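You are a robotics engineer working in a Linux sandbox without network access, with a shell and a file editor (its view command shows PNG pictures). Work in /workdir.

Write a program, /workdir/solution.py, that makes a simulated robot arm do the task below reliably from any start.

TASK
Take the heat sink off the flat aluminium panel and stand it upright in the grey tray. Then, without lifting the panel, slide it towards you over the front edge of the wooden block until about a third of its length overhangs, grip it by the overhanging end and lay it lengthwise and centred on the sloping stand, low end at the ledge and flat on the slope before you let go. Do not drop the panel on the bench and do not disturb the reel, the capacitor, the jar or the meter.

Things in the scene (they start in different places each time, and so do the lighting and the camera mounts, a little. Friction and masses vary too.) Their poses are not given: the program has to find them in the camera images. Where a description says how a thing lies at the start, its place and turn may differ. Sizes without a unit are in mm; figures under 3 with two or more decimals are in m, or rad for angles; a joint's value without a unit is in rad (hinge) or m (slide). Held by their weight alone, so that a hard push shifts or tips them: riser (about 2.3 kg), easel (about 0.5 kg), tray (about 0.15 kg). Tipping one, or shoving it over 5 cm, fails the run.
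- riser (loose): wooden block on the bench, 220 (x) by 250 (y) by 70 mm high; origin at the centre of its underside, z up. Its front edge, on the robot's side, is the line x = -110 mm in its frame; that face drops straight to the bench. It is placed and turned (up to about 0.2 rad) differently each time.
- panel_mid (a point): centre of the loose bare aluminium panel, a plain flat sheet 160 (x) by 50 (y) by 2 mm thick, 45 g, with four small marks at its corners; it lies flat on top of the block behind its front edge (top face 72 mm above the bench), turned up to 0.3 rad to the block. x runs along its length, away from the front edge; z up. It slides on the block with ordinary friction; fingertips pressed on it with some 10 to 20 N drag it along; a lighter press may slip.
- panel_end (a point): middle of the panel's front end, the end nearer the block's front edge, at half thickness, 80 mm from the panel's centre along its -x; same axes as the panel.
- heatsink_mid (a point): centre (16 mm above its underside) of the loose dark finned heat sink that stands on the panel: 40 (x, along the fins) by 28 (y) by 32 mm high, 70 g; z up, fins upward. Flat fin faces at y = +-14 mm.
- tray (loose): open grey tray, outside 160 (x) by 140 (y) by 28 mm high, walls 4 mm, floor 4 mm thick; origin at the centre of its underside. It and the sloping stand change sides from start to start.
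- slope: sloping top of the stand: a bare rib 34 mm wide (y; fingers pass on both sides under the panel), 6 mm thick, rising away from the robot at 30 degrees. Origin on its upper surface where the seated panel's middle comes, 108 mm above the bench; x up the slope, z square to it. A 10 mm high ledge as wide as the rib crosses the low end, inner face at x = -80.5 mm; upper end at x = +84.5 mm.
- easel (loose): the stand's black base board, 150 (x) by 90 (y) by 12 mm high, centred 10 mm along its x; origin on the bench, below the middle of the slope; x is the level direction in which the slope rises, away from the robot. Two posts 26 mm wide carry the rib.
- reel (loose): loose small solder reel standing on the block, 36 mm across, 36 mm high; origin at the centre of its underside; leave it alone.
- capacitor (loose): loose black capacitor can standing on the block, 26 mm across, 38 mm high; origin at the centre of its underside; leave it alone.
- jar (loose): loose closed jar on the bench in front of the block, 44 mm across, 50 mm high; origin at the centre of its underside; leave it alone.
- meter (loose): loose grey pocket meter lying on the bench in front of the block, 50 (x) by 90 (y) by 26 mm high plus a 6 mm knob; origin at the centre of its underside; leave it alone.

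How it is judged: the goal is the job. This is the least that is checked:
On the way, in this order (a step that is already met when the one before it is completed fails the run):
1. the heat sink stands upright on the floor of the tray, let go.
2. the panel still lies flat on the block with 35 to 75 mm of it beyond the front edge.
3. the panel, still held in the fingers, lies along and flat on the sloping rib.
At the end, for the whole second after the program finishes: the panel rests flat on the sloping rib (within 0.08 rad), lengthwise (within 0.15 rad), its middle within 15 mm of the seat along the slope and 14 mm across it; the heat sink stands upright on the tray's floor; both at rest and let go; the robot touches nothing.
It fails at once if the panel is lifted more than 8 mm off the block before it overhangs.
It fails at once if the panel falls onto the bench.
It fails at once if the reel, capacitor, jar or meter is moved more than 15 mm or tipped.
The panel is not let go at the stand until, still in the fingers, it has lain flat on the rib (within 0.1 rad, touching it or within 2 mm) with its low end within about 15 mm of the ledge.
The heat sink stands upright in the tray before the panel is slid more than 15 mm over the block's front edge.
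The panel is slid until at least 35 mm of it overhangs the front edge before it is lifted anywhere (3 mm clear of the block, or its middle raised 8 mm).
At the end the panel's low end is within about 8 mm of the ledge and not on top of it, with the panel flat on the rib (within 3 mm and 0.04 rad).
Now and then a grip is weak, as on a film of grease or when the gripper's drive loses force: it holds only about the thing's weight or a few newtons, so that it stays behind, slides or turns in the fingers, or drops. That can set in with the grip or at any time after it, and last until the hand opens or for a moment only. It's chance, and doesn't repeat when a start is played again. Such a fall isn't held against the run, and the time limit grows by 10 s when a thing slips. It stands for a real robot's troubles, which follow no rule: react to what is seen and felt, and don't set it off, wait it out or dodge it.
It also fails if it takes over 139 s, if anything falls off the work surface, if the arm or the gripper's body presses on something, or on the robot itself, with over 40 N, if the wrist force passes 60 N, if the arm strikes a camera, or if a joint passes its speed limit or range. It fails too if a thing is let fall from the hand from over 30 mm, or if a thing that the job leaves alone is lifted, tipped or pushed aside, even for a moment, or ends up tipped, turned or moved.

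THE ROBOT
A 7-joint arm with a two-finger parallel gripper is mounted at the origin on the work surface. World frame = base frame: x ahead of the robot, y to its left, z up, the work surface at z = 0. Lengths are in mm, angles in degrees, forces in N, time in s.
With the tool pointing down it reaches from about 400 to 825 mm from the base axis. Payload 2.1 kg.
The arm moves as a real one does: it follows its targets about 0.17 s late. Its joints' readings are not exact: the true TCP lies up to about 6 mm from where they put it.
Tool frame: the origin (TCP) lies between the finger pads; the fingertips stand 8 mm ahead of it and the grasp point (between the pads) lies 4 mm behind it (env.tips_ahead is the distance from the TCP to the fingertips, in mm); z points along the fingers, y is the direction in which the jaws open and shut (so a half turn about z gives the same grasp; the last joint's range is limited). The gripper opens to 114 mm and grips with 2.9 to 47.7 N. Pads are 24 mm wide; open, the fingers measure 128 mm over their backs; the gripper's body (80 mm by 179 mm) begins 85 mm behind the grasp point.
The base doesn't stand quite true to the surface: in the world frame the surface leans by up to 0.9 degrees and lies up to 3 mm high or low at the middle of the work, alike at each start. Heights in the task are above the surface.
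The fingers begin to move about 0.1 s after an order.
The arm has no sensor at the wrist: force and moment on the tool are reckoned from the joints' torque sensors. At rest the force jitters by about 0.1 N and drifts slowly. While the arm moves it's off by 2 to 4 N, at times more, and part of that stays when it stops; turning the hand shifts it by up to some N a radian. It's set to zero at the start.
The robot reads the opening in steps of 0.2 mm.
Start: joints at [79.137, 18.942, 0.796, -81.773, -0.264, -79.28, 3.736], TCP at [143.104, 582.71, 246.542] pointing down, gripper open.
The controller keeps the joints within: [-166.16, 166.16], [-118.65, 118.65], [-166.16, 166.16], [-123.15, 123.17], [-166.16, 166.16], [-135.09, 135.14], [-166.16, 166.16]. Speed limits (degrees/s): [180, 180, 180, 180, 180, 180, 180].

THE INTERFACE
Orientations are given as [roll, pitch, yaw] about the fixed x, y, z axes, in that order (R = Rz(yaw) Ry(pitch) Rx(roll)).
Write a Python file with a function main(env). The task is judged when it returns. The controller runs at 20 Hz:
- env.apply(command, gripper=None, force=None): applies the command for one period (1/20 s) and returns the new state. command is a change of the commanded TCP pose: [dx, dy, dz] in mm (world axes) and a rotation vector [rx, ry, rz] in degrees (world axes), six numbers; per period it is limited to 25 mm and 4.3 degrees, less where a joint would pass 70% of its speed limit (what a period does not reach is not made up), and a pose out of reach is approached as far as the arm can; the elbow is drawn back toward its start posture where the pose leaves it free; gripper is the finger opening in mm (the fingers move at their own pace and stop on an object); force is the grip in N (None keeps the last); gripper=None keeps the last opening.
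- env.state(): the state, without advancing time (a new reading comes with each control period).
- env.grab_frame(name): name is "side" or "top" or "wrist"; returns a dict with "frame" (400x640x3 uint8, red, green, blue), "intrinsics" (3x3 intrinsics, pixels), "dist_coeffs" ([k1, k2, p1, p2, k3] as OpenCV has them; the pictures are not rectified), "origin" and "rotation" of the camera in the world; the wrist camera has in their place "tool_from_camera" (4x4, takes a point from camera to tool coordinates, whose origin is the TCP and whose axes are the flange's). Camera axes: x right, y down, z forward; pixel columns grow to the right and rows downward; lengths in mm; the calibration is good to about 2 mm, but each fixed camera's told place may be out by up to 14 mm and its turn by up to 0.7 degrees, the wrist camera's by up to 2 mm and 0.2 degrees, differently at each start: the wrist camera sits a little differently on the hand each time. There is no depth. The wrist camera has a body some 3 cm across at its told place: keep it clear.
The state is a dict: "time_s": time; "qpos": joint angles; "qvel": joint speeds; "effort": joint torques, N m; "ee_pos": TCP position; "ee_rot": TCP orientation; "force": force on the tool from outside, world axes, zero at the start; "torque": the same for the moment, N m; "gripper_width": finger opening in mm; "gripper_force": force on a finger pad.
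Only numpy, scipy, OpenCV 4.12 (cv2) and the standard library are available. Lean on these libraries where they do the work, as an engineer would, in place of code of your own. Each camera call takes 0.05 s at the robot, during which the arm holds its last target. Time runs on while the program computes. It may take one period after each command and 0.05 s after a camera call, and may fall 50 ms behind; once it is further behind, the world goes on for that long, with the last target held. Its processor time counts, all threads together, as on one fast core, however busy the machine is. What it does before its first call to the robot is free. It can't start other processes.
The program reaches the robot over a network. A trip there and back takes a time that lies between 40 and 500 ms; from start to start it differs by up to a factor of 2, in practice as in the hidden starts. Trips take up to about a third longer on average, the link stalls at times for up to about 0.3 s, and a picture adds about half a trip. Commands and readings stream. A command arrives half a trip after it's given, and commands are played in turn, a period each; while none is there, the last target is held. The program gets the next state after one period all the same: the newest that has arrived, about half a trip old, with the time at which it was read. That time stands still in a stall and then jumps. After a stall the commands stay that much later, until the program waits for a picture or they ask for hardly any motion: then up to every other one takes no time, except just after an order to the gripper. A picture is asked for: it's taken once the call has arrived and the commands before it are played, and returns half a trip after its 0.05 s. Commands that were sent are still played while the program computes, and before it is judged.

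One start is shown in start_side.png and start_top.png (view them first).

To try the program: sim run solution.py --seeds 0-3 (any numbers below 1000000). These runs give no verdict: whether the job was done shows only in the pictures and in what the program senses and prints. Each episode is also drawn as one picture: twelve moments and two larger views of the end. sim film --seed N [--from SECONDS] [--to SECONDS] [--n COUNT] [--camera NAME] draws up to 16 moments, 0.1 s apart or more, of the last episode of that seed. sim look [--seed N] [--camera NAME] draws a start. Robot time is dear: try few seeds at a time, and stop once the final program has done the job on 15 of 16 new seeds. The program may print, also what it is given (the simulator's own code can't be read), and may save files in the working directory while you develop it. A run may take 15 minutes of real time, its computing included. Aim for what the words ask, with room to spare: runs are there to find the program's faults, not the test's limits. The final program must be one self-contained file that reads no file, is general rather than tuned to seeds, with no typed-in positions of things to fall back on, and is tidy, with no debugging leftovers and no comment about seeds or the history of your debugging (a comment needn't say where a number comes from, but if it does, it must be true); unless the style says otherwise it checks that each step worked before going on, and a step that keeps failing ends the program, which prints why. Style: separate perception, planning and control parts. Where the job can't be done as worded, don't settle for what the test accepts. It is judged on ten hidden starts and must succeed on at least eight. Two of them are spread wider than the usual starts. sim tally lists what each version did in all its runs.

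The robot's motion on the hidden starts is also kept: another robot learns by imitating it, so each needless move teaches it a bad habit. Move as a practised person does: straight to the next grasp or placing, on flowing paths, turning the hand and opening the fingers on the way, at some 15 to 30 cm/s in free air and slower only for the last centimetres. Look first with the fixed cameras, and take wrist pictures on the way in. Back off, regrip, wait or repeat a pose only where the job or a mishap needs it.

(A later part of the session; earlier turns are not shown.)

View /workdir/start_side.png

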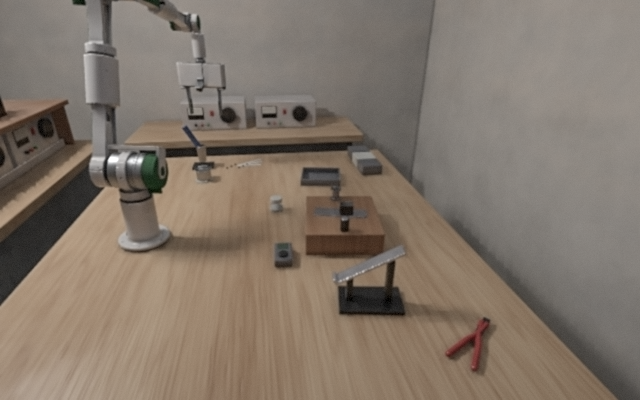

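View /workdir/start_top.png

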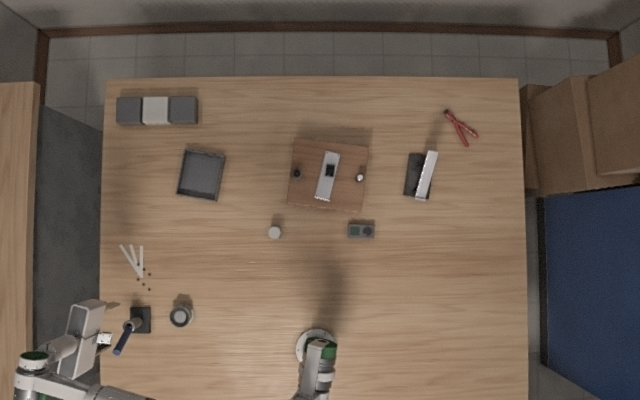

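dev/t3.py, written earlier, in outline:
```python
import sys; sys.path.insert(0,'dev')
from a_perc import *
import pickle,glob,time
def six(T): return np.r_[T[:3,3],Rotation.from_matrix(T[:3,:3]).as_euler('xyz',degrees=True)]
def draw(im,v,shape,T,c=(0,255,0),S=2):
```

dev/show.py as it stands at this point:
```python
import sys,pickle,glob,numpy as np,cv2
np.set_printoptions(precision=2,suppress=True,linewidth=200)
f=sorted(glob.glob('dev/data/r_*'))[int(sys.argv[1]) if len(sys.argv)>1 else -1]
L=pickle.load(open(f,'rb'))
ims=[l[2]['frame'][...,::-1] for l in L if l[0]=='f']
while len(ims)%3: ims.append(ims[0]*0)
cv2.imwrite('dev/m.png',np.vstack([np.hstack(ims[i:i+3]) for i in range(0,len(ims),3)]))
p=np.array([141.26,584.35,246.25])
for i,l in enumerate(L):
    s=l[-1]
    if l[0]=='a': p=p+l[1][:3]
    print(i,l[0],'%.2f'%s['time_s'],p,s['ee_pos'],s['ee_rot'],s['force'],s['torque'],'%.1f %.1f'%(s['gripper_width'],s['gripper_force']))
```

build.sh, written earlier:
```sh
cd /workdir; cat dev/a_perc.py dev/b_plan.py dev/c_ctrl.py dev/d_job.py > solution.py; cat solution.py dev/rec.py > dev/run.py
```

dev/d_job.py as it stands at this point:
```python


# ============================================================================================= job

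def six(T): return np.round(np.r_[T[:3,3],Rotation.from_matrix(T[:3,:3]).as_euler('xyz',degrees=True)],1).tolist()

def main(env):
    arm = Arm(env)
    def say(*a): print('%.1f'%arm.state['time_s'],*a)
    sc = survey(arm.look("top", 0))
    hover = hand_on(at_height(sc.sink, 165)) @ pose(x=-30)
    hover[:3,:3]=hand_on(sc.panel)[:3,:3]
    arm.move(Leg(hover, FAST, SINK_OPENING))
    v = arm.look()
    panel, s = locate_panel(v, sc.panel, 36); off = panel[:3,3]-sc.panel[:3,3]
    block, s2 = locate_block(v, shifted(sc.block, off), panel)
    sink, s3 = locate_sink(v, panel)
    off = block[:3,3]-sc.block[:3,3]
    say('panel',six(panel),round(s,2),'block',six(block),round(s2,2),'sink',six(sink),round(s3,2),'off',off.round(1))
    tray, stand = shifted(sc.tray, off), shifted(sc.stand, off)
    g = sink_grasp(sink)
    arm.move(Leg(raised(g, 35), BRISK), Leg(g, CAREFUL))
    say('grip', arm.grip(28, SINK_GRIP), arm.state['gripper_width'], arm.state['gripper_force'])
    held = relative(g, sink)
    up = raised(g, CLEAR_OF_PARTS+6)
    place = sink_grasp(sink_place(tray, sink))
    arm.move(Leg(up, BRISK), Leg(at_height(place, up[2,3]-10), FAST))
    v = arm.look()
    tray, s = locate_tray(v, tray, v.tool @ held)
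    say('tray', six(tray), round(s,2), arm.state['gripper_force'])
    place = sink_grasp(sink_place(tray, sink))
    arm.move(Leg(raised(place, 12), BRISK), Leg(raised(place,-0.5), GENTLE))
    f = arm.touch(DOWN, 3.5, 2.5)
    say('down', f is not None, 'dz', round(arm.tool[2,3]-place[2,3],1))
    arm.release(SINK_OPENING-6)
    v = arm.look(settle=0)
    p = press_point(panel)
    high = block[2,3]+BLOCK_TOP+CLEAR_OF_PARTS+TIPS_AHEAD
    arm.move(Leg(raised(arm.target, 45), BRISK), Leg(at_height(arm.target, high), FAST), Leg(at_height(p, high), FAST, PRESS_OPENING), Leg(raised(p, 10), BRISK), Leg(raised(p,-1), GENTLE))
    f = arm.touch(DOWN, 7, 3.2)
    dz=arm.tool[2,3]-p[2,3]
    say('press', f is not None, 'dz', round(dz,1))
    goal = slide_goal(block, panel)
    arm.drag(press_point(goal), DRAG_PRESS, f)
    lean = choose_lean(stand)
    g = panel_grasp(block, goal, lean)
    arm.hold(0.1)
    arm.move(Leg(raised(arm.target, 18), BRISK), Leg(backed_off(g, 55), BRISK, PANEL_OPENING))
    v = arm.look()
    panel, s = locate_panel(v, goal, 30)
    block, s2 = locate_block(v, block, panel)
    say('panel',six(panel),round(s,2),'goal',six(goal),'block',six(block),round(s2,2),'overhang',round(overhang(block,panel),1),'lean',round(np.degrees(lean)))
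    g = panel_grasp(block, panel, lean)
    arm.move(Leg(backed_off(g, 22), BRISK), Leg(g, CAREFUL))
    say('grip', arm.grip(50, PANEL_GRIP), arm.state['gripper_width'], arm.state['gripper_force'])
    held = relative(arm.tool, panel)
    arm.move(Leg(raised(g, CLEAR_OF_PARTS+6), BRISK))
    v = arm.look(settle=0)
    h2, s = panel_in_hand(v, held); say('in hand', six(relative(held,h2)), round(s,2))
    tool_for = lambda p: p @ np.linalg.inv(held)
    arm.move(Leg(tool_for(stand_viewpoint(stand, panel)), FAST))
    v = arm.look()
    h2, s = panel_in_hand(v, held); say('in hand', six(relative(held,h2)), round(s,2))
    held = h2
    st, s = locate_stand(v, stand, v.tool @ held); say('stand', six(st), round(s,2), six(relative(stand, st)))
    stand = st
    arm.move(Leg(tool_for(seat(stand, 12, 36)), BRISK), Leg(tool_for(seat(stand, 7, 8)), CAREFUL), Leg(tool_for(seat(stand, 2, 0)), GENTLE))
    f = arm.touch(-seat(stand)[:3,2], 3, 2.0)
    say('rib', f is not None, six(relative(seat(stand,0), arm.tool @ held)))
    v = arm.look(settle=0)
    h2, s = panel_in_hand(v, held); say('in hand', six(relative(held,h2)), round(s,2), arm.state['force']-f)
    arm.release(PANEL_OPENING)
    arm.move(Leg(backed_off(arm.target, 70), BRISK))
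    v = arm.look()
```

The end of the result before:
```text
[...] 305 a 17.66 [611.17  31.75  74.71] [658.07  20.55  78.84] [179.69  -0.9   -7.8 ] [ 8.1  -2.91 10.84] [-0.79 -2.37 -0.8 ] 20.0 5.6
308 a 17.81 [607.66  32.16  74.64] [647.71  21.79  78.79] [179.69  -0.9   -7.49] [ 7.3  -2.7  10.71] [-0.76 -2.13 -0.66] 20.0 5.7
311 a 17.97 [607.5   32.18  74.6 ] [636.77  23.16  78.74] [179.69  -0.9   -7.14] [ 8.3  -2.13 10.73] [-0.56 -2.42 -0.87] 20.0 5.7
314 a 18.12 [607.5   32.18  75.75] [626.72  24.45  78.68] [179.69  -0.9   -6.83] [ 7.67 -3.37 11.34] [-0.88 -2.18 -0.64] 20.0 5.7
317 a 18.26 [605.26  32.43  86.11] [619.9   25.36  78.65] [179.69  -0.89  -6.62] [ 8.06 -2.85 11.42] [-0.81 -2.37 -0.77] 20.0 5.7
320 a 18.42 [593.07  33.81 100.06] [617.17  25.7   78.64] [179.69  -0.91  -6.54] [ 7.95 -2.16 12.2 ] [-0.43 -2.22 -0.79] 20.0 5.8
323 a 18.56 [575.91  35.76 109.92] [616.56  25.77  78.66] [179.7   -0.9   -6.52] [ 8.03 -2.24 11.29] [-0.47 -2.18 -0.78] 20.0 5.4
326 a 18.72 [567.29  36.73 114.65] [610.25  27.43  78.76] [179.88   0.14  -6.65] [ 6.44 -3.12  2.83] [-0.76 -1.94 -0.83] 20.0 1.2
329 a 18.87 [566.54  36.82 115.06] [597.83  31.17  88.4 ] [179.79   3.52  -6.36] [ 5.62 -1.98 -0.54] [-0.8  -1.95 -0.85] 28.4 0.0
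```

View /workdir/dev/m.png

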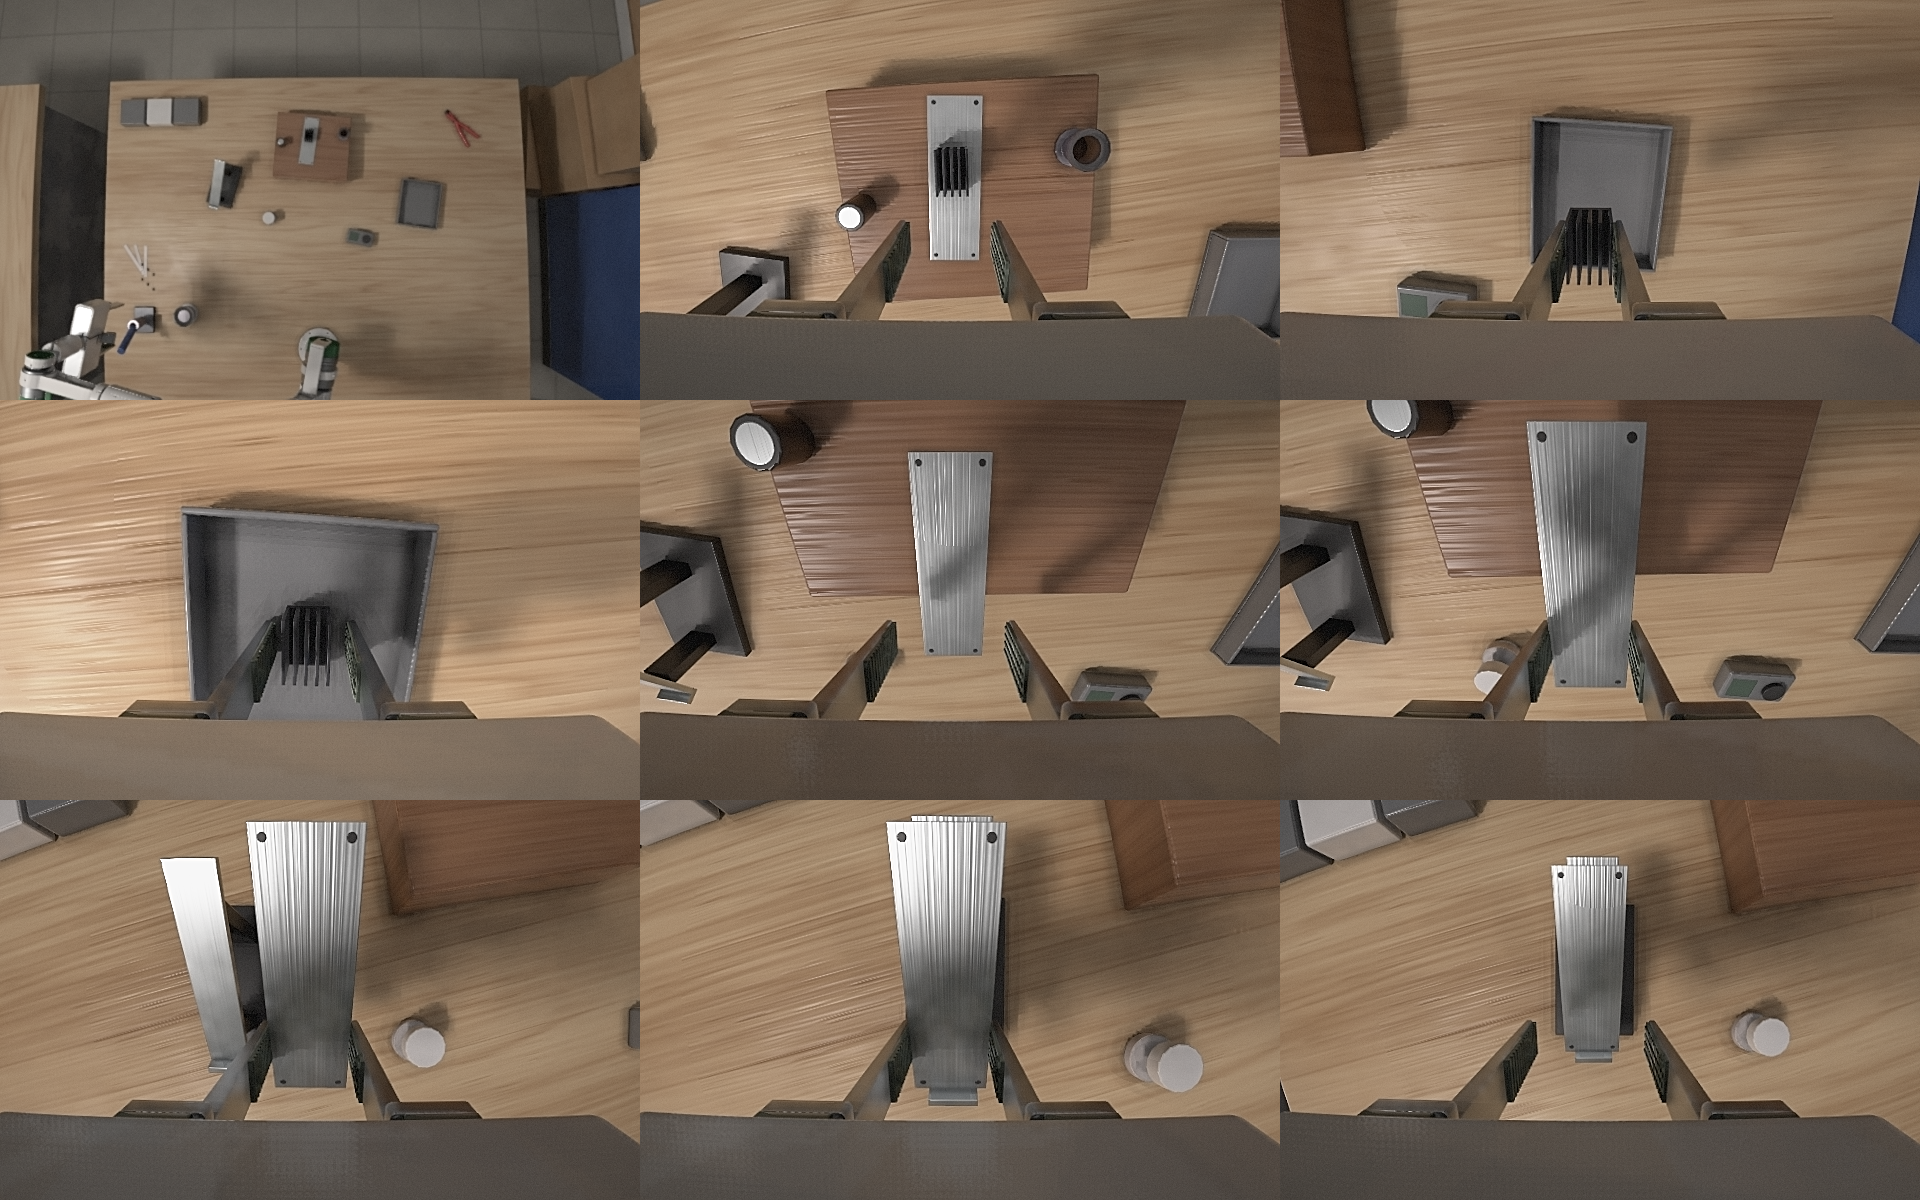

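```bash
cd /workdir; awk '$3>5.4 && $3<7.6 && (NR%3==0 || $2=="f")' dev/log.txt | cut -c1-170;  awk '$3>24.7 && (NR%3==0 || $2=="f")' dev/log.txt | cut -c1-170; sim film --seed 5 --from 11.2 --to 13.4 --n 12 --camera wrist
```

```text
86 a 5.53 [715.17  20.94  95.98] [699.09  21.74 145.8 ] [-179.98   -0.04   -7.68] [ 4.11 -2.45  0.78] [-0.65 -1.23 -0.52] 54.1 0.0
89 a 5.67 [715.17  20.94  88.88] [711.98  19.97 128.17] [-179.97   -0.24   -6.77] [ 4.98 -2.67 -0.29] [-0.81 -1.6  -0.67] 54.1 0.0
92 a 5.83 [715.17  20.94  87.5 ] [717.26  18.61 115.62] [-179.97   -0.21   -6.39] [ 3.95 -2.68  1.14] [-0.65 -1.17 -0.47] 54.1 0.0
95 a 5.97 [715.17  20.94  87.5 ] [719.02  18.37 105.62] [-179.96   -0.29   -6.26] [ 5.7  -1.86  1.09] [-0.36 -1.67 -0.86] 54.1 0.0
98 a 6.12 [715.17  20.94  87.5 ] [717.98  19.42  95.2 ] [-179.98   -0.13   -6.17] [ 4.86 -2.4   0.2 ] [-0.69 -1.51 -0.66] 54.1 0.0
101 a 6.28 [715.17  20.94  87.5 ] [717.39  20.9   89.68] [-179.97   -0.05   -6.07] [ 4.78 -2.28 -0.31] [-0.76 -1.54 -0.64] 54.1 0.0
104 a 6.42 [715.17  20.94  87.5 ] [717.12  19.89  87.51] [179.98   0.02  -6.13] [ 4.74 -1.21  0.58] [-0.26 -1.42 -0.74] 54.1 0.0
107 a 6.58 [715.17  20.94  87.5 ] [716.78  19.45  85.85] [179.96   0.14  -6.17] [ 5.22 -1.59  0.94] [-0.35 -1.55 -0.79] 39.4 0.0
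110 a 6.72 [715.17  20.94  87.71] [716.53  19.35  85.21] [179.96   0.19  -6.2 ] [ 5.6  -2.73  0.09] [-0.7  -1.74 -0.78] 27.9 21.9
113 a 6.88 [715.17  20.94  94.93] [716.67  19.23  86.22] [179.97   0.12  -6.2 ] [ 5.33 -2.48 -0.49] [-0.81 -1.68 -0.72] 27.9 21.9
116 a 7.03 [715.17  20.94 115.5 ] [716.89  19.25  87.19] [179.99   0.04  -6.2 ] [ 4.78 -2.29 -1.35] [-0.81 -1.57 -0.65] 27.9 21.9
119 a 7.17 [712.53  16.7  136.53] [716.95  19.27  87.62] [180.     0.01  -6.2 ] [ 4.44 -2.46 -1.25] [-0.94 -1.57 -0.61] 27.9 21.9
122 a 7.32 [698.12  -6.46 144.32] [716.6   19.31  89.31] [180.     0.04  -6.2 ] [ 4.03 -2.64 -1.53] [-1.04 -1.38 -0.47] 27.9 21.9
125 a 7.47 [676.35 -41.45 143.82] [713.6   19.13 100.06] [179.93   0.48  -6.2 ] [ 4.59 -1.52 -1.83] [-0.58 -1.54 -0.72] 27.9 21.9
413 f 24.83 [496.56 259.88 134.94] [498.4  257.87 136.61] [-179.94  -12.04  -16.17] [ 3.24 -3.09 -0.73] [-1.02 -1.01 -0.61] 49.0 36.0
416 a 25.03 [497.38 263.14 134.24] [498.55 257.98 136.52] [-179.92  -12.08  -16.16] [ 3.36 -3.   -0.34] [-0.98 -1.02 -0.62] 49.0 36.0
419 a 25.19 [501.38 279.07 130.83] [498.48 258.09 135.89] [-179.95  -12.05  -16.13] [ 3.98 -3.32 -0.25] [-1.08 -1.22 -0.73] 49.0 36.0
422 a 25.33 [507.04 301.67 125.99] [498.42 258.16 135.5 ] [-179.98  -12.04  -16.11] [ 3.68 -3.19 -0.38] [-1.05 -1.03 -0.63] 49.0 36.0
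425 a 25.49 [512.55 322.29 120.65] [497.99 258.34 134.22] [179.9  -11.98 -16.1 ] [ 3.83 -2.77  0.15] [-0.82 -1.13 -0.67] 49.0 36.0
428 a 25.63 [516.9  331.02 112.82] [500.46 263.37 131.81] [179.8  -11.98 -16.38] [ 2.65 -3.63  0.76] [-0.83 -0.78 -0.51] 49.0 36.0
431 a 25.79 [520.36 330.71 103.11] [505.81 283.9  128.66] [179.85 -12.11 -16.37] [ 2.76 -3.9   0.18] [-1.11 -0.77 -0.49] 49.0 36.0
434 a 25.94 [523.06 329.89  94.27] [511.   306.8  124.16] [179.83 -12.21 -16.29] [ 4.02 -3.33  1.32] [-0.74 -1.25 -0.74] 49.0 36.0
437 a 26.09 [523.79 329.68  88.44] [514.3  325.03 117.85] [179.78 -12.22 -16.04] [ 2.65 -2.59  0.95] [-0.74 -0.91 -0.56] 49.0 36.0
440 a 26.23 [523.68 329.71  84.58] [517.94 330.5  109.73] [179.78 -12.22 -16.07] [ 3.58 -1.85  0.08] [-0.6  -1.05 -0.64] 49.0 36.0
443 a 26.38 [523.63 329.73  83.25] [522.68 329.51 101.04] [179.79 -12.3  -16.29] [ 4.34 -1.57  0.95] [-0.22 -1.31 -0.77] 49.0 36.0
446 a 26.53 [523.63 329.73  83.22] [526.78 328.74  94.84] [179.92 -12.43 -16.46] [ 3.07 -1.68  1.02] [-0.26 -0.9  -0.56] 49.0 36.0
449 a 26.68 [523.63 329.73  83.22] [527.7  327.22  89.3 ] [179.87 -12.43 -16.55] [ 3.19 -2.52  1.01] [-0.55 -0.99 -0.6 ] 49.0 36.0
452 a 26.84 [523.76 329.69  82.97] [526.34 328.4   85.89] [179.78 -12.38 -16.08] [ 2.28 -2.07  3.21] [-0.4  -0.77 -0.56] 49.0 36.0
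453 f 27.50 [523.76 329.69  82.97] [524.64 330.43  84.5 ] [179.91 -12.36 -16.07] [ 0.85 -0.87  8.98] [-0.38 -0.86 -0.62] 49.0 36.0
455 a 27.60 [523.76 329.69  82.97] [524.64 330.44  84.49] [179.91 -12.36 -16.07] [ 1.   -0.8   9.14] [-0.38 -0.86 -0.63] 49.0 36.0
458 a 27.75 [523.76 329.69  82.97] [524.62 330.44  84.49] [179.91 -12.36 -16.07] [ 0.85 -0.84  9.22] [-0.39 -0.86 -0.61] 49.0 36.0
461 a 27.90 [523.53 329.76  84.1 ] [524.63 330.44  84.49] [179.91 -12.36 -16.07] [ 0.85 -0.8   8.98] [-0.4  -0.86 -0.61] 49.0 36.0
464 a 28.05 [521.09 330.53  95.82] [524.52 329.37  83.44] [179.82 -12.31 -16.22] [ 1.83 -2.03  0.97] [-0.52 -0.71 -0.49] 52.8 0.0
467 a 28.20 [516.44 331.98 118.15] [526.32 325.65  82.39] [179.69 -12.3  -16.52] [ 2.95 -1.95 -0.21] [-0.68 -0.85 -0.5 ] 69.4 0.0
470 a 28.34 [511.91 333.4  139.92] [525.65 325.93  82.2 ] [179.67 -12.26 -16.48] [ 3.92 -2.38 -0.28] [-0.8  -1.16 -0.67] 71.8 0.0
473 a 28.50 [509.72 334.09 150.47] [523.02 326.15  84.29] [179.39 -12.07 -16.35] [ 3.81 -2.43  0.38] [-0.61 -1.17 -0.68] 72.0 0.0
476 a 28.65 [509.53 334.15 151.37] [520.66 328.46 101.2 ] [179.53 -12.17 -16.33] [ 3.14 -2.69 -0.35] [-0.87 -1.06 -0.62] 72.0 0.0
479 a 28.80 [509.53 334.15 151.37] [516.94 330.86 124.41] [179.72 -12.29 -16.34] [ 2.9  -3.08 -0.98] [-1.18 -0.99 -0.58] 72.0 0.0
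480 f 29.44 [509.53 334.15 151.37] [511.29 332.39 151.34] [179.75 -12.3  -16.36] [ 3.22 -2.07 -0.08] [-0.69 -1.02 -0.6 ] 72.0 0.0
picture: /workdir/pics/part_0_5.png
```

```bash
cd /workdir; python3 - <<'E'
s=open('dev/d_job.py').read()
s=s.replace("held = relative(g, sink)","held = relative(arm.tool, sink); zs=arm.tool[2,3]-g[2,3]; zp=panel[2,3]")
s=s.replace("'dz', round(arm.tool[2,3]-place[2,3],1))","'dz', round(arm.tool[2,3]-place[2,3]-zs,1))")
s=s.replace("Leg(raised(place, 12), BRISK), Leg(raised(place,-0.5), GENTLE)","Leg(raised(place, 16), BRISK), Leg(raised(place,1), GENTLE)")
s=s.replace("    arm.release(SINK_OPENING-6)","    arm.ease(DOWN, 0.5)\n    arm.release(SINK_OPENING)")
s=s.replace("    arm.release(PANEL_OPENING)","    arm.ease(-seat(stand)[:3,2], 0.3)\n    arm.release(PANEL_OPENING)")
s=s.replace("Leg(raised(p,-1), GENTLE)","Leg(raised(p,-0.5), GENTLE)").replace("arm.touch(DOWN, 7, 3.2)","arm.touch(DOWN, 6, 3.6)")
s=s.replace("arm.drag(press_point(goal), DRAG_PRESS, f)","arm.drag(press_point(goal @ pose(x=-2)), DRAG_PRESS, f)")
s=s.replace("arm.move(Leg(raised(arm.target, 18), BRISK), Leg(b","arm.move(Leg(raised(arm.target, 18), CAREFUL), Leg(b")
open('dev/d_job.py','w').write(s)
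s=open('dev/c_ctrl.py').read()
s=s.replace("    def drag(","""    def ease(self, direction, lead):
        \"\"\"Take the push off a touch, so that the hand does not spring when it lets go.\"\"\"
        excess = (self.target[:3, 3] - self.state["ee_pos"]) @ direction - lead
        for _ in range(4):
            self.step(shifted(self.target, -direction * max(excess, 0) / 4))

    def drag(""")
open('dev/c_ctrl.py','w').write(s)
E
sh dev/build.sh; sim run dev/run.py --seeds 6-11
```

```text
seed 6: ran (30.32 s, 0.25 s of it while the program computed)
  peaks (forces smoothed over 0.04 s; joint_speed as a share of its limit): {'wrist_N': 14.92, 'joint_speed': 0.3}
  printed:
    4.0 panel [596.0, 81.6, 69.9, 0.0, 0.0, -19.1] 1.0 block [578.0, 74.5, -1.1, 0.0, 0.0, -3.7] 0.69 sink [597.6, 85.3, 86.9, 0.0, 0.0, -13.5] 0.98 off [ 0.1  3.3 -1.1]
    6.1 grip True 28.152 21.654351353645325
    8.8 tray [666.4, -265.6, -11.2, 0.0, 0.0, 11.3] 1.0 17.683397233486176
    10.7 down True dz 6.1
    15.3 press True dz -0.0
    19.2 panel [494.6, 87.5, 71.5, 0.0, 0.0, -3.1] 1.0 goal [495.4, 88.1, 69.9, 0.0, 0.0, -3.7] block [580.8, 74.9, 0.5, 0.0, 0.0, -3.4] 0.74 overhang 56.8 lean 18
    20.9 grip True 48.959999999999994 35.9911249531433
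    22.2 in hand [0.8, -1.4, -1.6, -0.1, 0.7, -0.4] 1.0
    24.2 in hand [0.6, -1.1, -2.0, 0.0, 0.8, -0.7] 1.0
    24.2 stand [540.0, 408.3, 0.2, 0.5, 0.1, -6.7] 0.79 [13.2, -3.8, 1.3, 0.5, 0.1, -2.2]
    26.2 rib True [4.4, 0.8, 2.5, 0.1, -0.1, -0.1]
    26.8 in hand [0.1, -0.4, -0.4, -0.1, 0.8, 0.3] 1.0 [-1.81693078 -0.1802405   8.53728564]
    LOG /workdir/dev/data/r_1799220924422.pkl
seed 7: ran (29.47 s, 0.25 s of it while the program computed)
  peaks (forces smoothed over 0.04 s; joint_speed as a share of its limit): {'wrist_N': 17.91, 'joint_speed': 0.29}
  printed:
    3.7 panel [569.7, 123.9, 70.0, 0.0, 0.0, 10.0] 1.0 block [571.5, 122.4, -1.0, 0.0, 0.0, -7.1] 0.57 sink [597.3, 130.3, 87.0, 0.0, 0.0, -0.2] 0.8 off [-3.9 -1.  -1. ]
    5.8 grip True 27.948 21.937467455863953
    8.3 tray [478.0, 412.5, -16.2, 0.0, 0.0, -8.5] 1.0 21.999938786029816
    10.0 down True dz 7.5
    14.7 press True dz 0.1
    18.3 panel [488.7, 130.8, 71.0, 0.0, 0.0, -4.5] 1.0 goal [488.9, 133.9, 70.0, 0.0, 0.0, -7.1] block [578.2, 124.1, 0.0, 0.0, 0.0, -6.9] 0.64 overhang 59.6 lean 18
    19.9 grip True 48.959999999999994 35.983123616315424
    21.2 in hand [0.6, -0.2, -1.9, 0.1, 0.6, -0.5] 1.0
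    23.6 in hand [0.6, -0.2, -1.8, -0.0, 0.7, -0.4] 1.0
    23.6 stand [616.8, -289.0, -3.8, 0.4, 0.4, 10.3] 0.79 [-1.5, -0.2, -2.9, 0.4, 0.4, -1.2]
    25.6 rib True [2.6, -0.6, 1.0, -0.1, -0.0, -0.1]
    26.1 in hand [-0.1, 0.0, 0.2, -0.0, -0.2, -0.0] 1.0 [-3.12943896  0.66305279  6.55450791]
    LOG /workdir/dev/data/r_1799220933999.pkl
seed 8: ran (31.38 s, 0.28 s of it while the program computed)
  peaks (forces smoothed over 0.04 s; joint_speed as a share of its limit): {'wrist_N': 24.54, 'joint_speed': 0.45}
  printed:
    4.2 panel [654.0, 165.3, 70.3, 0.0, 0.0, -2.7] 1.0 block [666.7, 158.8, -0.7, 0.0, 0.0, 5.6] 0.6 sink [673.4, 165.3, 87.3, 0.0, 0.0, 9.8] 0.77 off [-8.   4.8 -0.7]
    6.3 grip True 27.948 21.64889305830002
    9.4 tray [499.6, -234.5, -12.2, 0.0, 0.0, -9.0] 0.99 21.953806579113007
    11.3 down True dz 8.2
    16.4 press True dz 0.4
    19.7 panel [580.4, 156.4, 71.4, 0.0, 0.0, 5.8] 1.0 goal [583.0, 158.2, 70.3, 0.0, 0.0, 5.6] block [668.8, 159.2, 0.4, 0.0, 0.0, 6.1] 0.67 overhang 58.2 lean 18
    21.5 grip True 49.164 35.91855092316109
    22.9 in hand [0.7, -0.8, -1.0, -0.1, 0.1, -1.1] 1.0
    24.8 in hand [0.9, -0.7, -0.8, 0.1, 0.1, -1.4] 1.0
    24.8 stand [489.7, 369.2, 0.2, 0.1, -0.5, -5.9] 0.76 [10.3, -2.9, 0.8, 0.1, -0.5, -0.3]
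    27.1 rib True [1.2, 1.9, 1.1, 0.2, -0.0, 0.3]
    27.7 in hand [-0.0, -0.2, -0.3, 0.0, 0.5, 0.1] 0.9 [-4.282157    0.47775505 10.26795735]
    LOG /workdir/dev/data/r_1799220920609.pkl
seed 9: ran (30.46 s, 0.31 s of it while the program computed)
  peaks (forces smoothed over 0.04 s; joint_speed as a share of its limit): {'wrist_N': 20.84, 'joint_speed': 0.3}
  printed:
    4.2 panel [619.8, 21.1, 68.6, 0.0, 0.0, -0.9] 1.0 block [607.6, 7.4, -2.4, 0.0, 0.0, 5.1] 0.64 sink [652.4, 15.2, 85.6, 0.0, 0.0, -11.1] 0.72 off [-18.2  -7.6  -2.4]
    6.3 grip True 27.948 21.9389346241951
    9.4 tray [505.7, -408.2, -14.0, 0.0, 0.0, -15.9] 0.99 22.000086307525635
    11.0 down True dz 16.0
    15.6 press True dz 1.1
    19.2 panel [521.8, 11.2, 70.0, 0.0, 0.0, 5.8] 1.0 goal [523.5, 12.5, 68.6, 0.0, 0.0, 5.1] block [610.7, 5.2, -1.0, 0.0, 0.0, 5.7] 0.71 overhang 57.9 lean 18
    20.9 grip True 49.164 35.99138822872192
    22.1 in hand [0.2, -0.6, -0.5, -0.1, -0.3, 0.5] 1.0
    24.5 in hand [0.1, -0.7, -1.0, -0.1, -0.1, 0.6] 0.98
    24.5 stand [487.1, 439.1, -0.4, -0.3, 0.0, 13.1] 0.87 [6.3, -7.1, 2.0, -0.3, 0.0, -5.0]
    26.4 rib True [4.8, 0.6, 2.2, 0.2, -0.2, 0.3]
    27.0 in hand [0.1, -0.1, 0.0, -0.1, 0.1, 0.1] 0.98 [-2.86704881e+00 -2.78371334e-03  7.63261223e+00]
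    LOG /workdir/dev/data/r_1799220923792.pkl
seed 10: ran (29.06 s, 0.2 s of it while the program computed)
  peaks (forces smoothed over 0.04 s; joint_speed as a share of its limit): {'wrist_N': 26.67, 'joint_speed': 0.32}
  printed:
    4.2 panel [567.0, -30.2, 66.8, 0.0, 0.0, -21.1] 1.0 block [555.4, -37.8, -4.2, 0.0, 0.0, -9.5] 0.6 sink [590.5, -45.0, 83.8, 0.0, 0.0, -33.7] 0.75 off [ 0.4 -4.8 -4.2]
    6.2 grip True 28.355999999999998 21.52093917131424
    8.7 tray [479.7, 247.3, -12.2, 0.0, 0.0, -6.6] 0.99 21.520935595035553
    10.3 down True dz 9.1
    14.2 press True dz 2.3
    17.7 panel [473.3, -17.1, 68.3, 0.0, 0.0, -10.1] 1.0 goal [474.7, -14.8, 66.8, 0.0, 0.0, -9.5] block [558.0, -38.4, -2.7, 0.0, 0.0, -8.5] 0.69 overhang 56.9 lean 18
    19.4 grip True 48.959999999999994 35.97256948007271
    20.6 in hand [0.7, 0.2, -0.9, 0.1, 0.5, -0.9] 1.0
    22.7 in hand [0.6, 0.3, -0.7, 0.1, 0.1, -0.7] 0.95
    22.7 stand [584.0, -344.1, -6.0, 0.1, -0.1, 10.7] 0.78 [0.8, -1.6, -1.8, 0.1, -0.1, 2.6]
    25.1 rib True [0.4, -2.1, 0.9, -0.1, 0.2, 0.2]
    25.6 in hand [-0.1, -0.0, 0.3, 0.1, -0.0, 0.0] 0.98 [-2.03346248  0.2874677   4.71778184]
    LOG /workdir/dev/data/r_1799220948686.pkl
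seed 11: ran (30.73 s, 0.21 s of it while the program computed)
  peaks (forces smoothed over 0.04 s; joint_speed as a share of its limit): {'wrist_N': 19.91, 'joint_speed': 0.29}
  printed:
    4.0 panel [585.4, 83.6, 67.4, 0.0, 0.0, -5.8] 1.0 block [596.6, 93.3, -3.6, 0.0, 0.0, -11.6] 0.39 sink [601.5, 86.3, 84.4, 0.0, 0.0, 12.2] 0.93 off [13.1 -3.5 -3.6]
    6.2 grip True 27.948 21.852149069309235
    9.5 tray [544.5, -382.9, -14.7, 0.0, 0.0, -0.1] 0.95 21.85204803943634
    11.3 down True dz 8.1
    16.0 press True dz 2.5
    19.3 panel [510.7, 98.0, 69.6, 0.0, 0.0, -10.7] 1.0 goal [512.6, 98.6, 67.4, 0.0, 0.0, -11.6] block [597.8, 93.5, -1.4, 0.0, 0.0, -11.6] 0.68 overhang 56.2 lean 18
    21.0 grip True 49.164 36.050791485467926
    22.4 in hand [0.8, -1.0, -1.0, 0.1, 0.3, -0.3] 1.0
    24.4 in hand [0.7, -1.0, -0.9, 0.0, 0.6, -0.5] 1.0
    24.4 stand [559.2, 420.1, -1.7, 0.2, 0.0, -14.0] 0.79 [9.9, 0.9, 1.9, 0.2, 0.0, -4.0]
    26.5 rib True [2.4, 2.5, 2.8, 0.3, -0.0, 0.2]
    27.1 in hand [0.2, -0.2, -0.3, 0.1, 0.4, 0.1] 1.0 [-2.19537339  0.79113153  7.34858223]
    LOG /workdir/dev/data/r_1799220955283.pkl
seed 6 drawn, picture: /workdir/pics/film_10_6.png
seed 7 drawn, picture: /workdir/pics/film_10_7.png
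seed 8 drawn, picture: /workdir/pics/film_10_8.png
seed 9 drawn, picture: /workdir/pics/film_10_9.png
seed 10 drawn, picture: /workdir/pics/film_10_10.png
seed 11 drawn, picture: /workdir/pics/film_10_11.png
6 run
```

```bash
cd /workdir; cat > dev/t5.py <<'E'
import sys; sys.path.insert(0,'dev')
from t3 import *
N={6:924422,7:933999,8:920609,9:923792,10:948686,11:955283}
rows=[[],[],[],[]]
for s,n in N.items():
    A=pickle.load(open(f'dev/data/r_1799220{n}.pkl','rb')); L=[l for l in A if l[0]=='f']
    v=View(L[2][2],L[2][3]); t0=at_height(pose(*v.tool[:3,3]),-5)
    t,su=locate_tray(v,t0,v.tool); im=big(L[2],v); draw(im,v,TRAY,t); rows[0].append(im[200:620,460:790])
    for r,k in ((1,3),(2,7),(3,8)): rows[r].append(cv2.resize(L[k][2]['frame'][150:310,245:370,::-1],(330,420),interpolation=cv2.INTER_CUBIC))
    g=np.array([(l[-1]['time_s'],l[-1]['gripper_width'],l[-1]['gripper_force']) for l in A]); m=(g[:,0]>6.5)&(g[:,0]<10)
    print(s,g[m,2].min(),g[m,2].max(),g[m,1].min(),g[m,1].max())
cv2.imwrite('dev/m.png',np.vstack([np.hstack(r) for r in rows]))
E
python3 dev/t5.py
```

View /workdir/dev/m.png

```text
6 17.683145999908447 17.683693170547485 27.948 27.948
7 21.999548971652985 22.000358998775482 27.948 27.948
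8 21.953102946281433 21.954431533813477 27.948 27.948
9 4.0832215547561646 22.000086307525635 27.948 27.948
10 21.520455479621887 21.521110832691193 28.355999999999998 28.355999999999998
11 21.851563453674316 21.85258537530899 27.948 27.948
```

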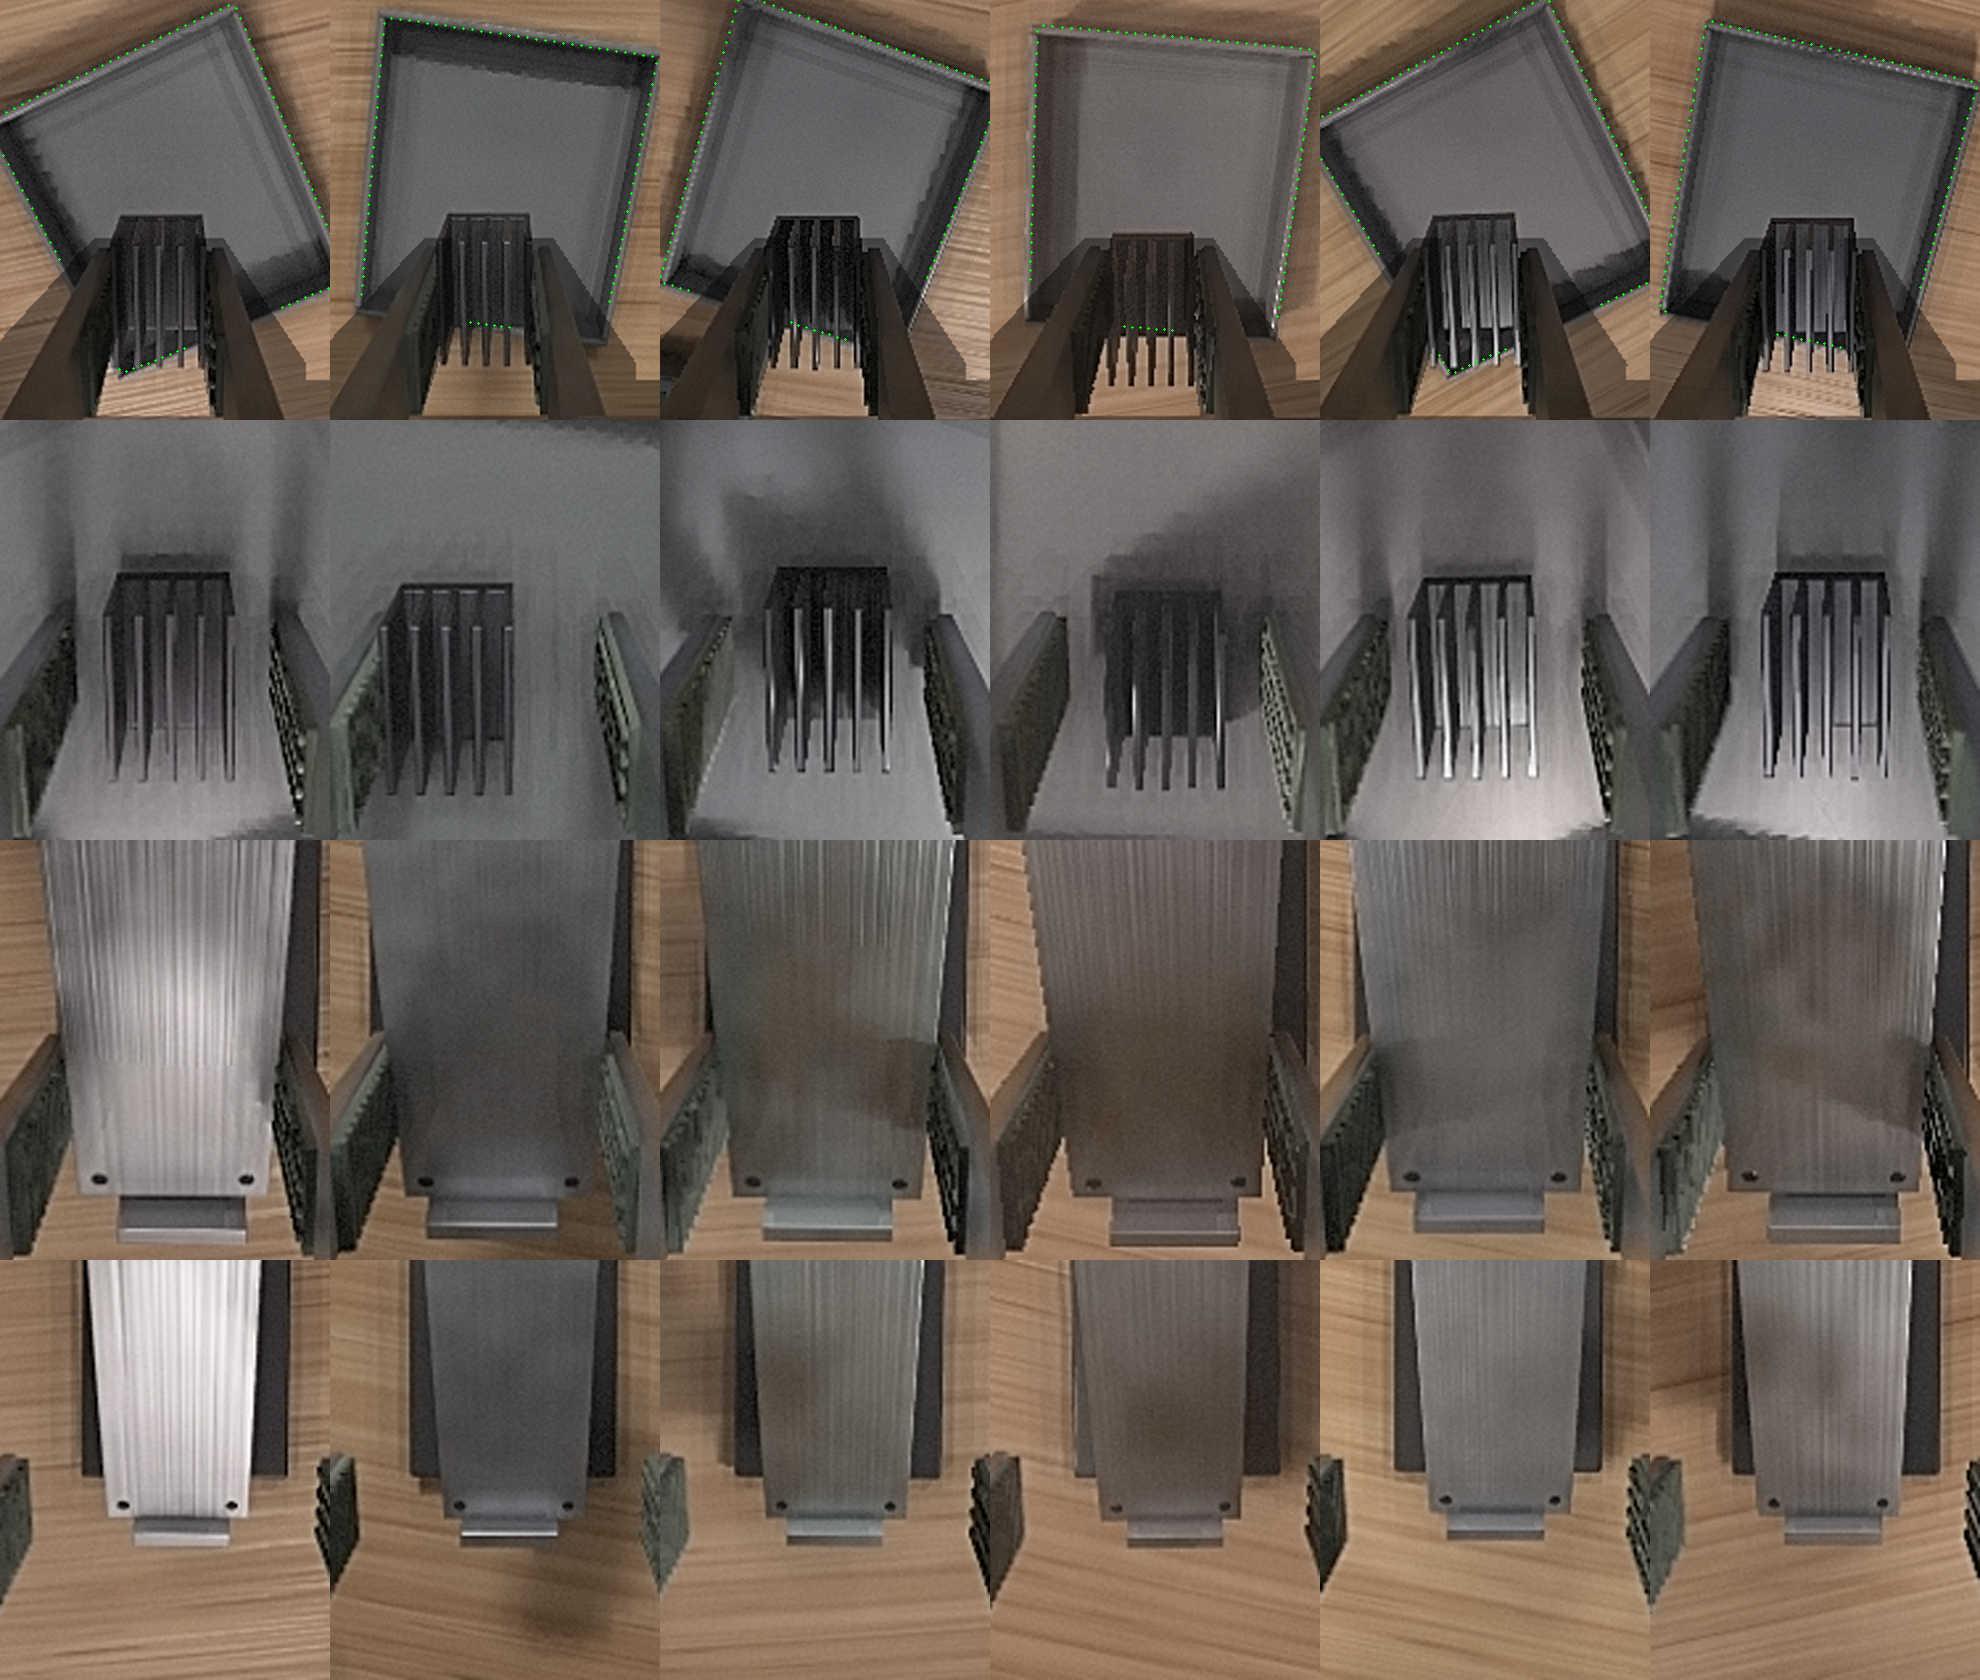

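```bash
cd /workdir; python3 dev/show.py 3 > dev/log.txt; awk '$3>6 && $3<12.5 && (NR%2==0 || $2=="f")' dev/log.txt | cut -c1-170 | awk '$NF<21.5 || $3>10.6'; echo; python3 dev/show.py 5 > dev/log.txt; awk '$3>9.5 && $3<11.8 && (NR%2==0 || $2=="f")' dev/log.txt | cut -c1-170
python3 - <<'E'
import pickle,glob,cv2,numpy as np
R=[]
for f in sorted(glob.glob('dev/data/r_*')):
    L=[l for l in pickle.load(open(f,'rb')) if l[0]=='f' and l[1]=='wrist']
    R.append(cv2.resize(L[0][2]['frame'][60:290,250:370,::-1],None,fx=2,fy=2,interpolation=cv2.INTER_CUBIC))
cv2.imwrite('dev/m.png',np.hstack(R))
E
```

View /workdir/dev/m.png

```text
101 a 6.08 [650.52  16.88  88.27] [652.06  15.35  86.51] [179.92   0.16 -11.09] [-5.12 -2.45 -0.14] [ 0.06 -0.16  0.51] 47.5 0.0
103 a 6.18 [650.52  16.88  88.27] [651.95  15.22  86.3 ] [179.93   0.18 -11.11] [-5.23 -2.2  -0.44] [ 0.03 -0.19  0.5 ] 35.1 0.0
135 a 7.78 [ 559.97 -236.88  140.25] [ 609.89 -111.35  145.63] [179.98  -0.23 -10.73] [-5.69 -2.57 -0.98] [ 0.04 -0.2   0.57] 27.9 4.1
181 a 10.61 [ 503.83 -406.61   14.89] [ 505.04 -407.83   48.81] [-180.      0.01  -11.1 ] [-5.23 -2.34 -0.73] [ 0.07 -0.16  0.53] 27.9 22.0
183 a 10.71 [ 503.83 -406.61   12.12] [ 505.22 -407.91   35.67] [-179.98    0.04  -11.1 ] [-4.67 -3.4  -0.99] [ 0.12 -0.13  0.53] 27.9 22.0
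185 a 10.80 [ 503.83 -406.61   10.32] [ 505.38 -408.02   27.37] [-179.98    0.04  -11.1 ] [-4.78 -3.16 -0.71] [ 0.13 -0.13  0.55] 27.9 22.0
187 a 10.91 [ 503.83 -406.61    9.74] [ 505.44 -408.26   23.59] [-180.      0.09  -11.39] [-4.1  -2.5   8.76] [ 0.19 -0.13  0.5 ] 27.9 22.0
189 a 11.01 [ 503.83 -406.61   12.9 ] [ 506.48 -408.68   22.29] [179.98  -0.04 -11.55] [-4.46 -1.07 10.66] [ 0.43 -0.02  0.47] 27.9 22.0
191 a 11.11 [ 503.83 -406.61   19.31] [ 508.18 -409.01   19.99] [179.91  -0.24 -11.5 ] [-3.77 -2.41 11.47] [ 0.38 -0.21  0.57] 27.9 22.0
193 a 11.21 [ 503.83 -406.61   22.52] [ 508.94 -409.31   18.59] [179.87  -0.33 -11.47] [-4.83 -1.6  16.53] [ 0.57 -0.24  0.61] 27.9 22.0
195 a 11.30 [ 503.83 -406.61   22.52] [ 508.94 -409.33   18.53] [179.88  -0.31 -11.48] [-6.06 -0.61 19.86] [0.88 0.03 0.62] 27.9 22.0
197 a 11.41 [ 503.83 -406.61   22.52] [ 508.95 -409.33   18.52] [179.89  -0.29 -11.48] [-5.92 -0.49 19.44] [0.87 0.03 0.6 ] 27.9 22.0
199 f 11.97 [ 503.83 -406.61   22.52] [ 506.03 -408.73   21.84] [179.97  -0.07 -11.21] [-5.35 -3.85 -1.97] [-0.03 -0.27  0.6 ] 53.9 0.0
201 a 12.08 [ 503.83 -406.61   23.67] [ 505.92 -408.59   22.35] [179.97  -0.06 -11.18] [-5.24 -3.95 -2.21] [-0.03 -0.27  0.61] 54.1 0.0
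203 a 12.18 [ 503.83 -406.61   29.94] [ 505.87 -408.47   22.6 ] [179.98  -0.05 -11.15] [-4.9  -3.24 -1.54] [-0.01 -0.23  0.55] 54.1 0.0
205 a 12.28 [ 503.83 -406.61   42.78] [ 505.83 -408.41   22.72] [179.99  -0.04 -11.13] [-4.57 -3.57 -1.96] [-0.02 -0.24  0.54] 54.1 0.0
207 a 12.38 [ 503.83 -406.61   60.02] [ 505.76 -408.36   22.81] [179.99  -0.03 -11.12] [-4.55 -3.43 -1.62] [-0.02 -0.23  0.55] 54.1 0.0
209 a 12.48 [ 503.84 -406.57   81.66] [ 505.69 -408.16   23.4 ] [-180.     -0.01  -11.08] [-5.05 -3.41 -1.36] [ 0.04 -0.21  0.57] 54.1 0.0

163 a 9.54 [476.16 414.1   11.87] [476.33 414.32  39.38] [-179.99    0.05   -0.07] [-1.07 -2.92 -0.56] [-0.34  0.09 -0.11] 27.9 22.0
165 a 9.64 [476.16 414.1    9.31] [476.78 413.63  28.35] [180.     0.06  -0.1 ] [-0.99 -3.68  1.09] [-0.38  0.02 -0.16] 27.9 22.0
167 a 9.74 [476.16 414.1    7.86] [477.4  413.08  21.56] [180.     0.03  -0.15] [-2.36 -4.59 -0.04] [-0.51  0.21 -0.14] 27.9 22.0
169 a 9.84 [476.16 414.1    7.48] [478.08 413.06  18.44] [-179.98   -0.02   -0.15] [-1.18 -4.45  3.84] [-0.43  0.08 -0.19] 27.9 22.0
171 a 9.94 [476.16 414.1    7.46] [478.6  413.06  15.04] [-179.93   -0.09   -0.15] [-0.77 -3.49  3.93] [-0.32  0.   -0.17] 27.9 22.0
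173 a 10.04 [476.16 414.1    7.46] [478.85 413.06  12.49] [-179.92   -0.11   -0.13] [-0.51 -3.16  7.04] [-0.27  0.05 -0.17] 27.9 24.7
175 a 10.14 [476.16 414.1    9.58] [478.89 413.05  12.4 ] [-179.94   -0.11   -0.07] [-1.61 -2.95 13.9 ] [-0.12  0.17 -0.15] 27.9 27.6
177 a 10.24 [476.16 414.1   11.7 ] [478.89 413.05  12.38] [-179.94   -0.1    -0.06] [-1.59 -3.21 15.06] [-0.14  0.23 -0.14] 27.9 27.8
179 a 10.34 [476.16 414.1   11.7 ] [479.09 413.06  12.38] [-179.94   -0.13    0.27] [-1.62 -3.8  14.96] [-0.26  0.23 -0.18] 27.9 28.0
181 a 10.44 [476.16 414.1   11.7 ] [479.11 413.06  12.38] [-179.94   -0.14    0.29] [-1.78 -3.8  14.92] [-0.26  0.25 -0.17] 27.9 28.0
183 a 10.54 [476.16 414.1   11.7 ] [479.12 413.05  12.39] [-179.94   -0.14    0.3 ] [-1.37 -3.55 14.55] [-0.2   0.17 -0.17] 27.9 27.9
184 f 11.03 [476.16 414.1   11.7 ] [481.97 403.73  12.86] [179.19  -0.07   0.07] [-2.34 -6.04 12.42] [-0.69  0.48 -0.07] 53.9 6.2
185 a 11.08 [476.16 414.1   11.9 ] [481.96 403.68  12.86] [179.24  -0.04  -0.03] [-2.65 -5.49 11.97] [-0.6   0.52 -0.07] 53.9 6.0
187 a 11.18 [476.16 414.1   15.12] [481.94 403.66  12.82] [179.24  -0.03  -0.04] [-2.78 -5.99 12.33] [-0.62  0.51 -0.07] 54.1 6.1
189 a 11.28 [476.16 414.1   24.85] [481.93 403.68  12.84] [179.24  -0.03  -0.04] [-2.43 -5.81 12.2 ] [-0.64  0.51 -0.07] 54.1 6.1
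191 a 11.37 [476.16 414.1   40.12] [481.93 403.65  12.83] [179.24  -0.03  -0.04] [-2.56 -5.86 12.29] [-0.64  0.51 -0.08] 54.1 6.1
193 a 11.37 [476.16 414.1   59.39] [481.93 403.65  12.83] [179.24  -0.03  -0.04] [-2.56 -5.86 12.29] [-0.64  0.51 -0.08] 54.1 6.1
195 a 11.37 [476.19 414.02  83.46] [481.93 403.65  12.83] [179.24  -0.03  -0.04] [-2.56 -5.86 12.29] [-0.64  0.51 -0.08] 54.1 6.1
197 a 11.68 [477.12 411.33 108.02] [478.07 409.4   13.48] [179.74   0.16  -0.06] [ 0.02 -5.15  0.57] [-0.57 -0.01 -0.17] 54.1 0.0
199 a 11.78 [481.17 399.64 123.64] [476.96 409.87  14.98] [179.76   0.23  -0.1 ] [ 0.31 -4.52 -0.33] [-0.54 -0.04 -0.22] 54.1 0.0
```

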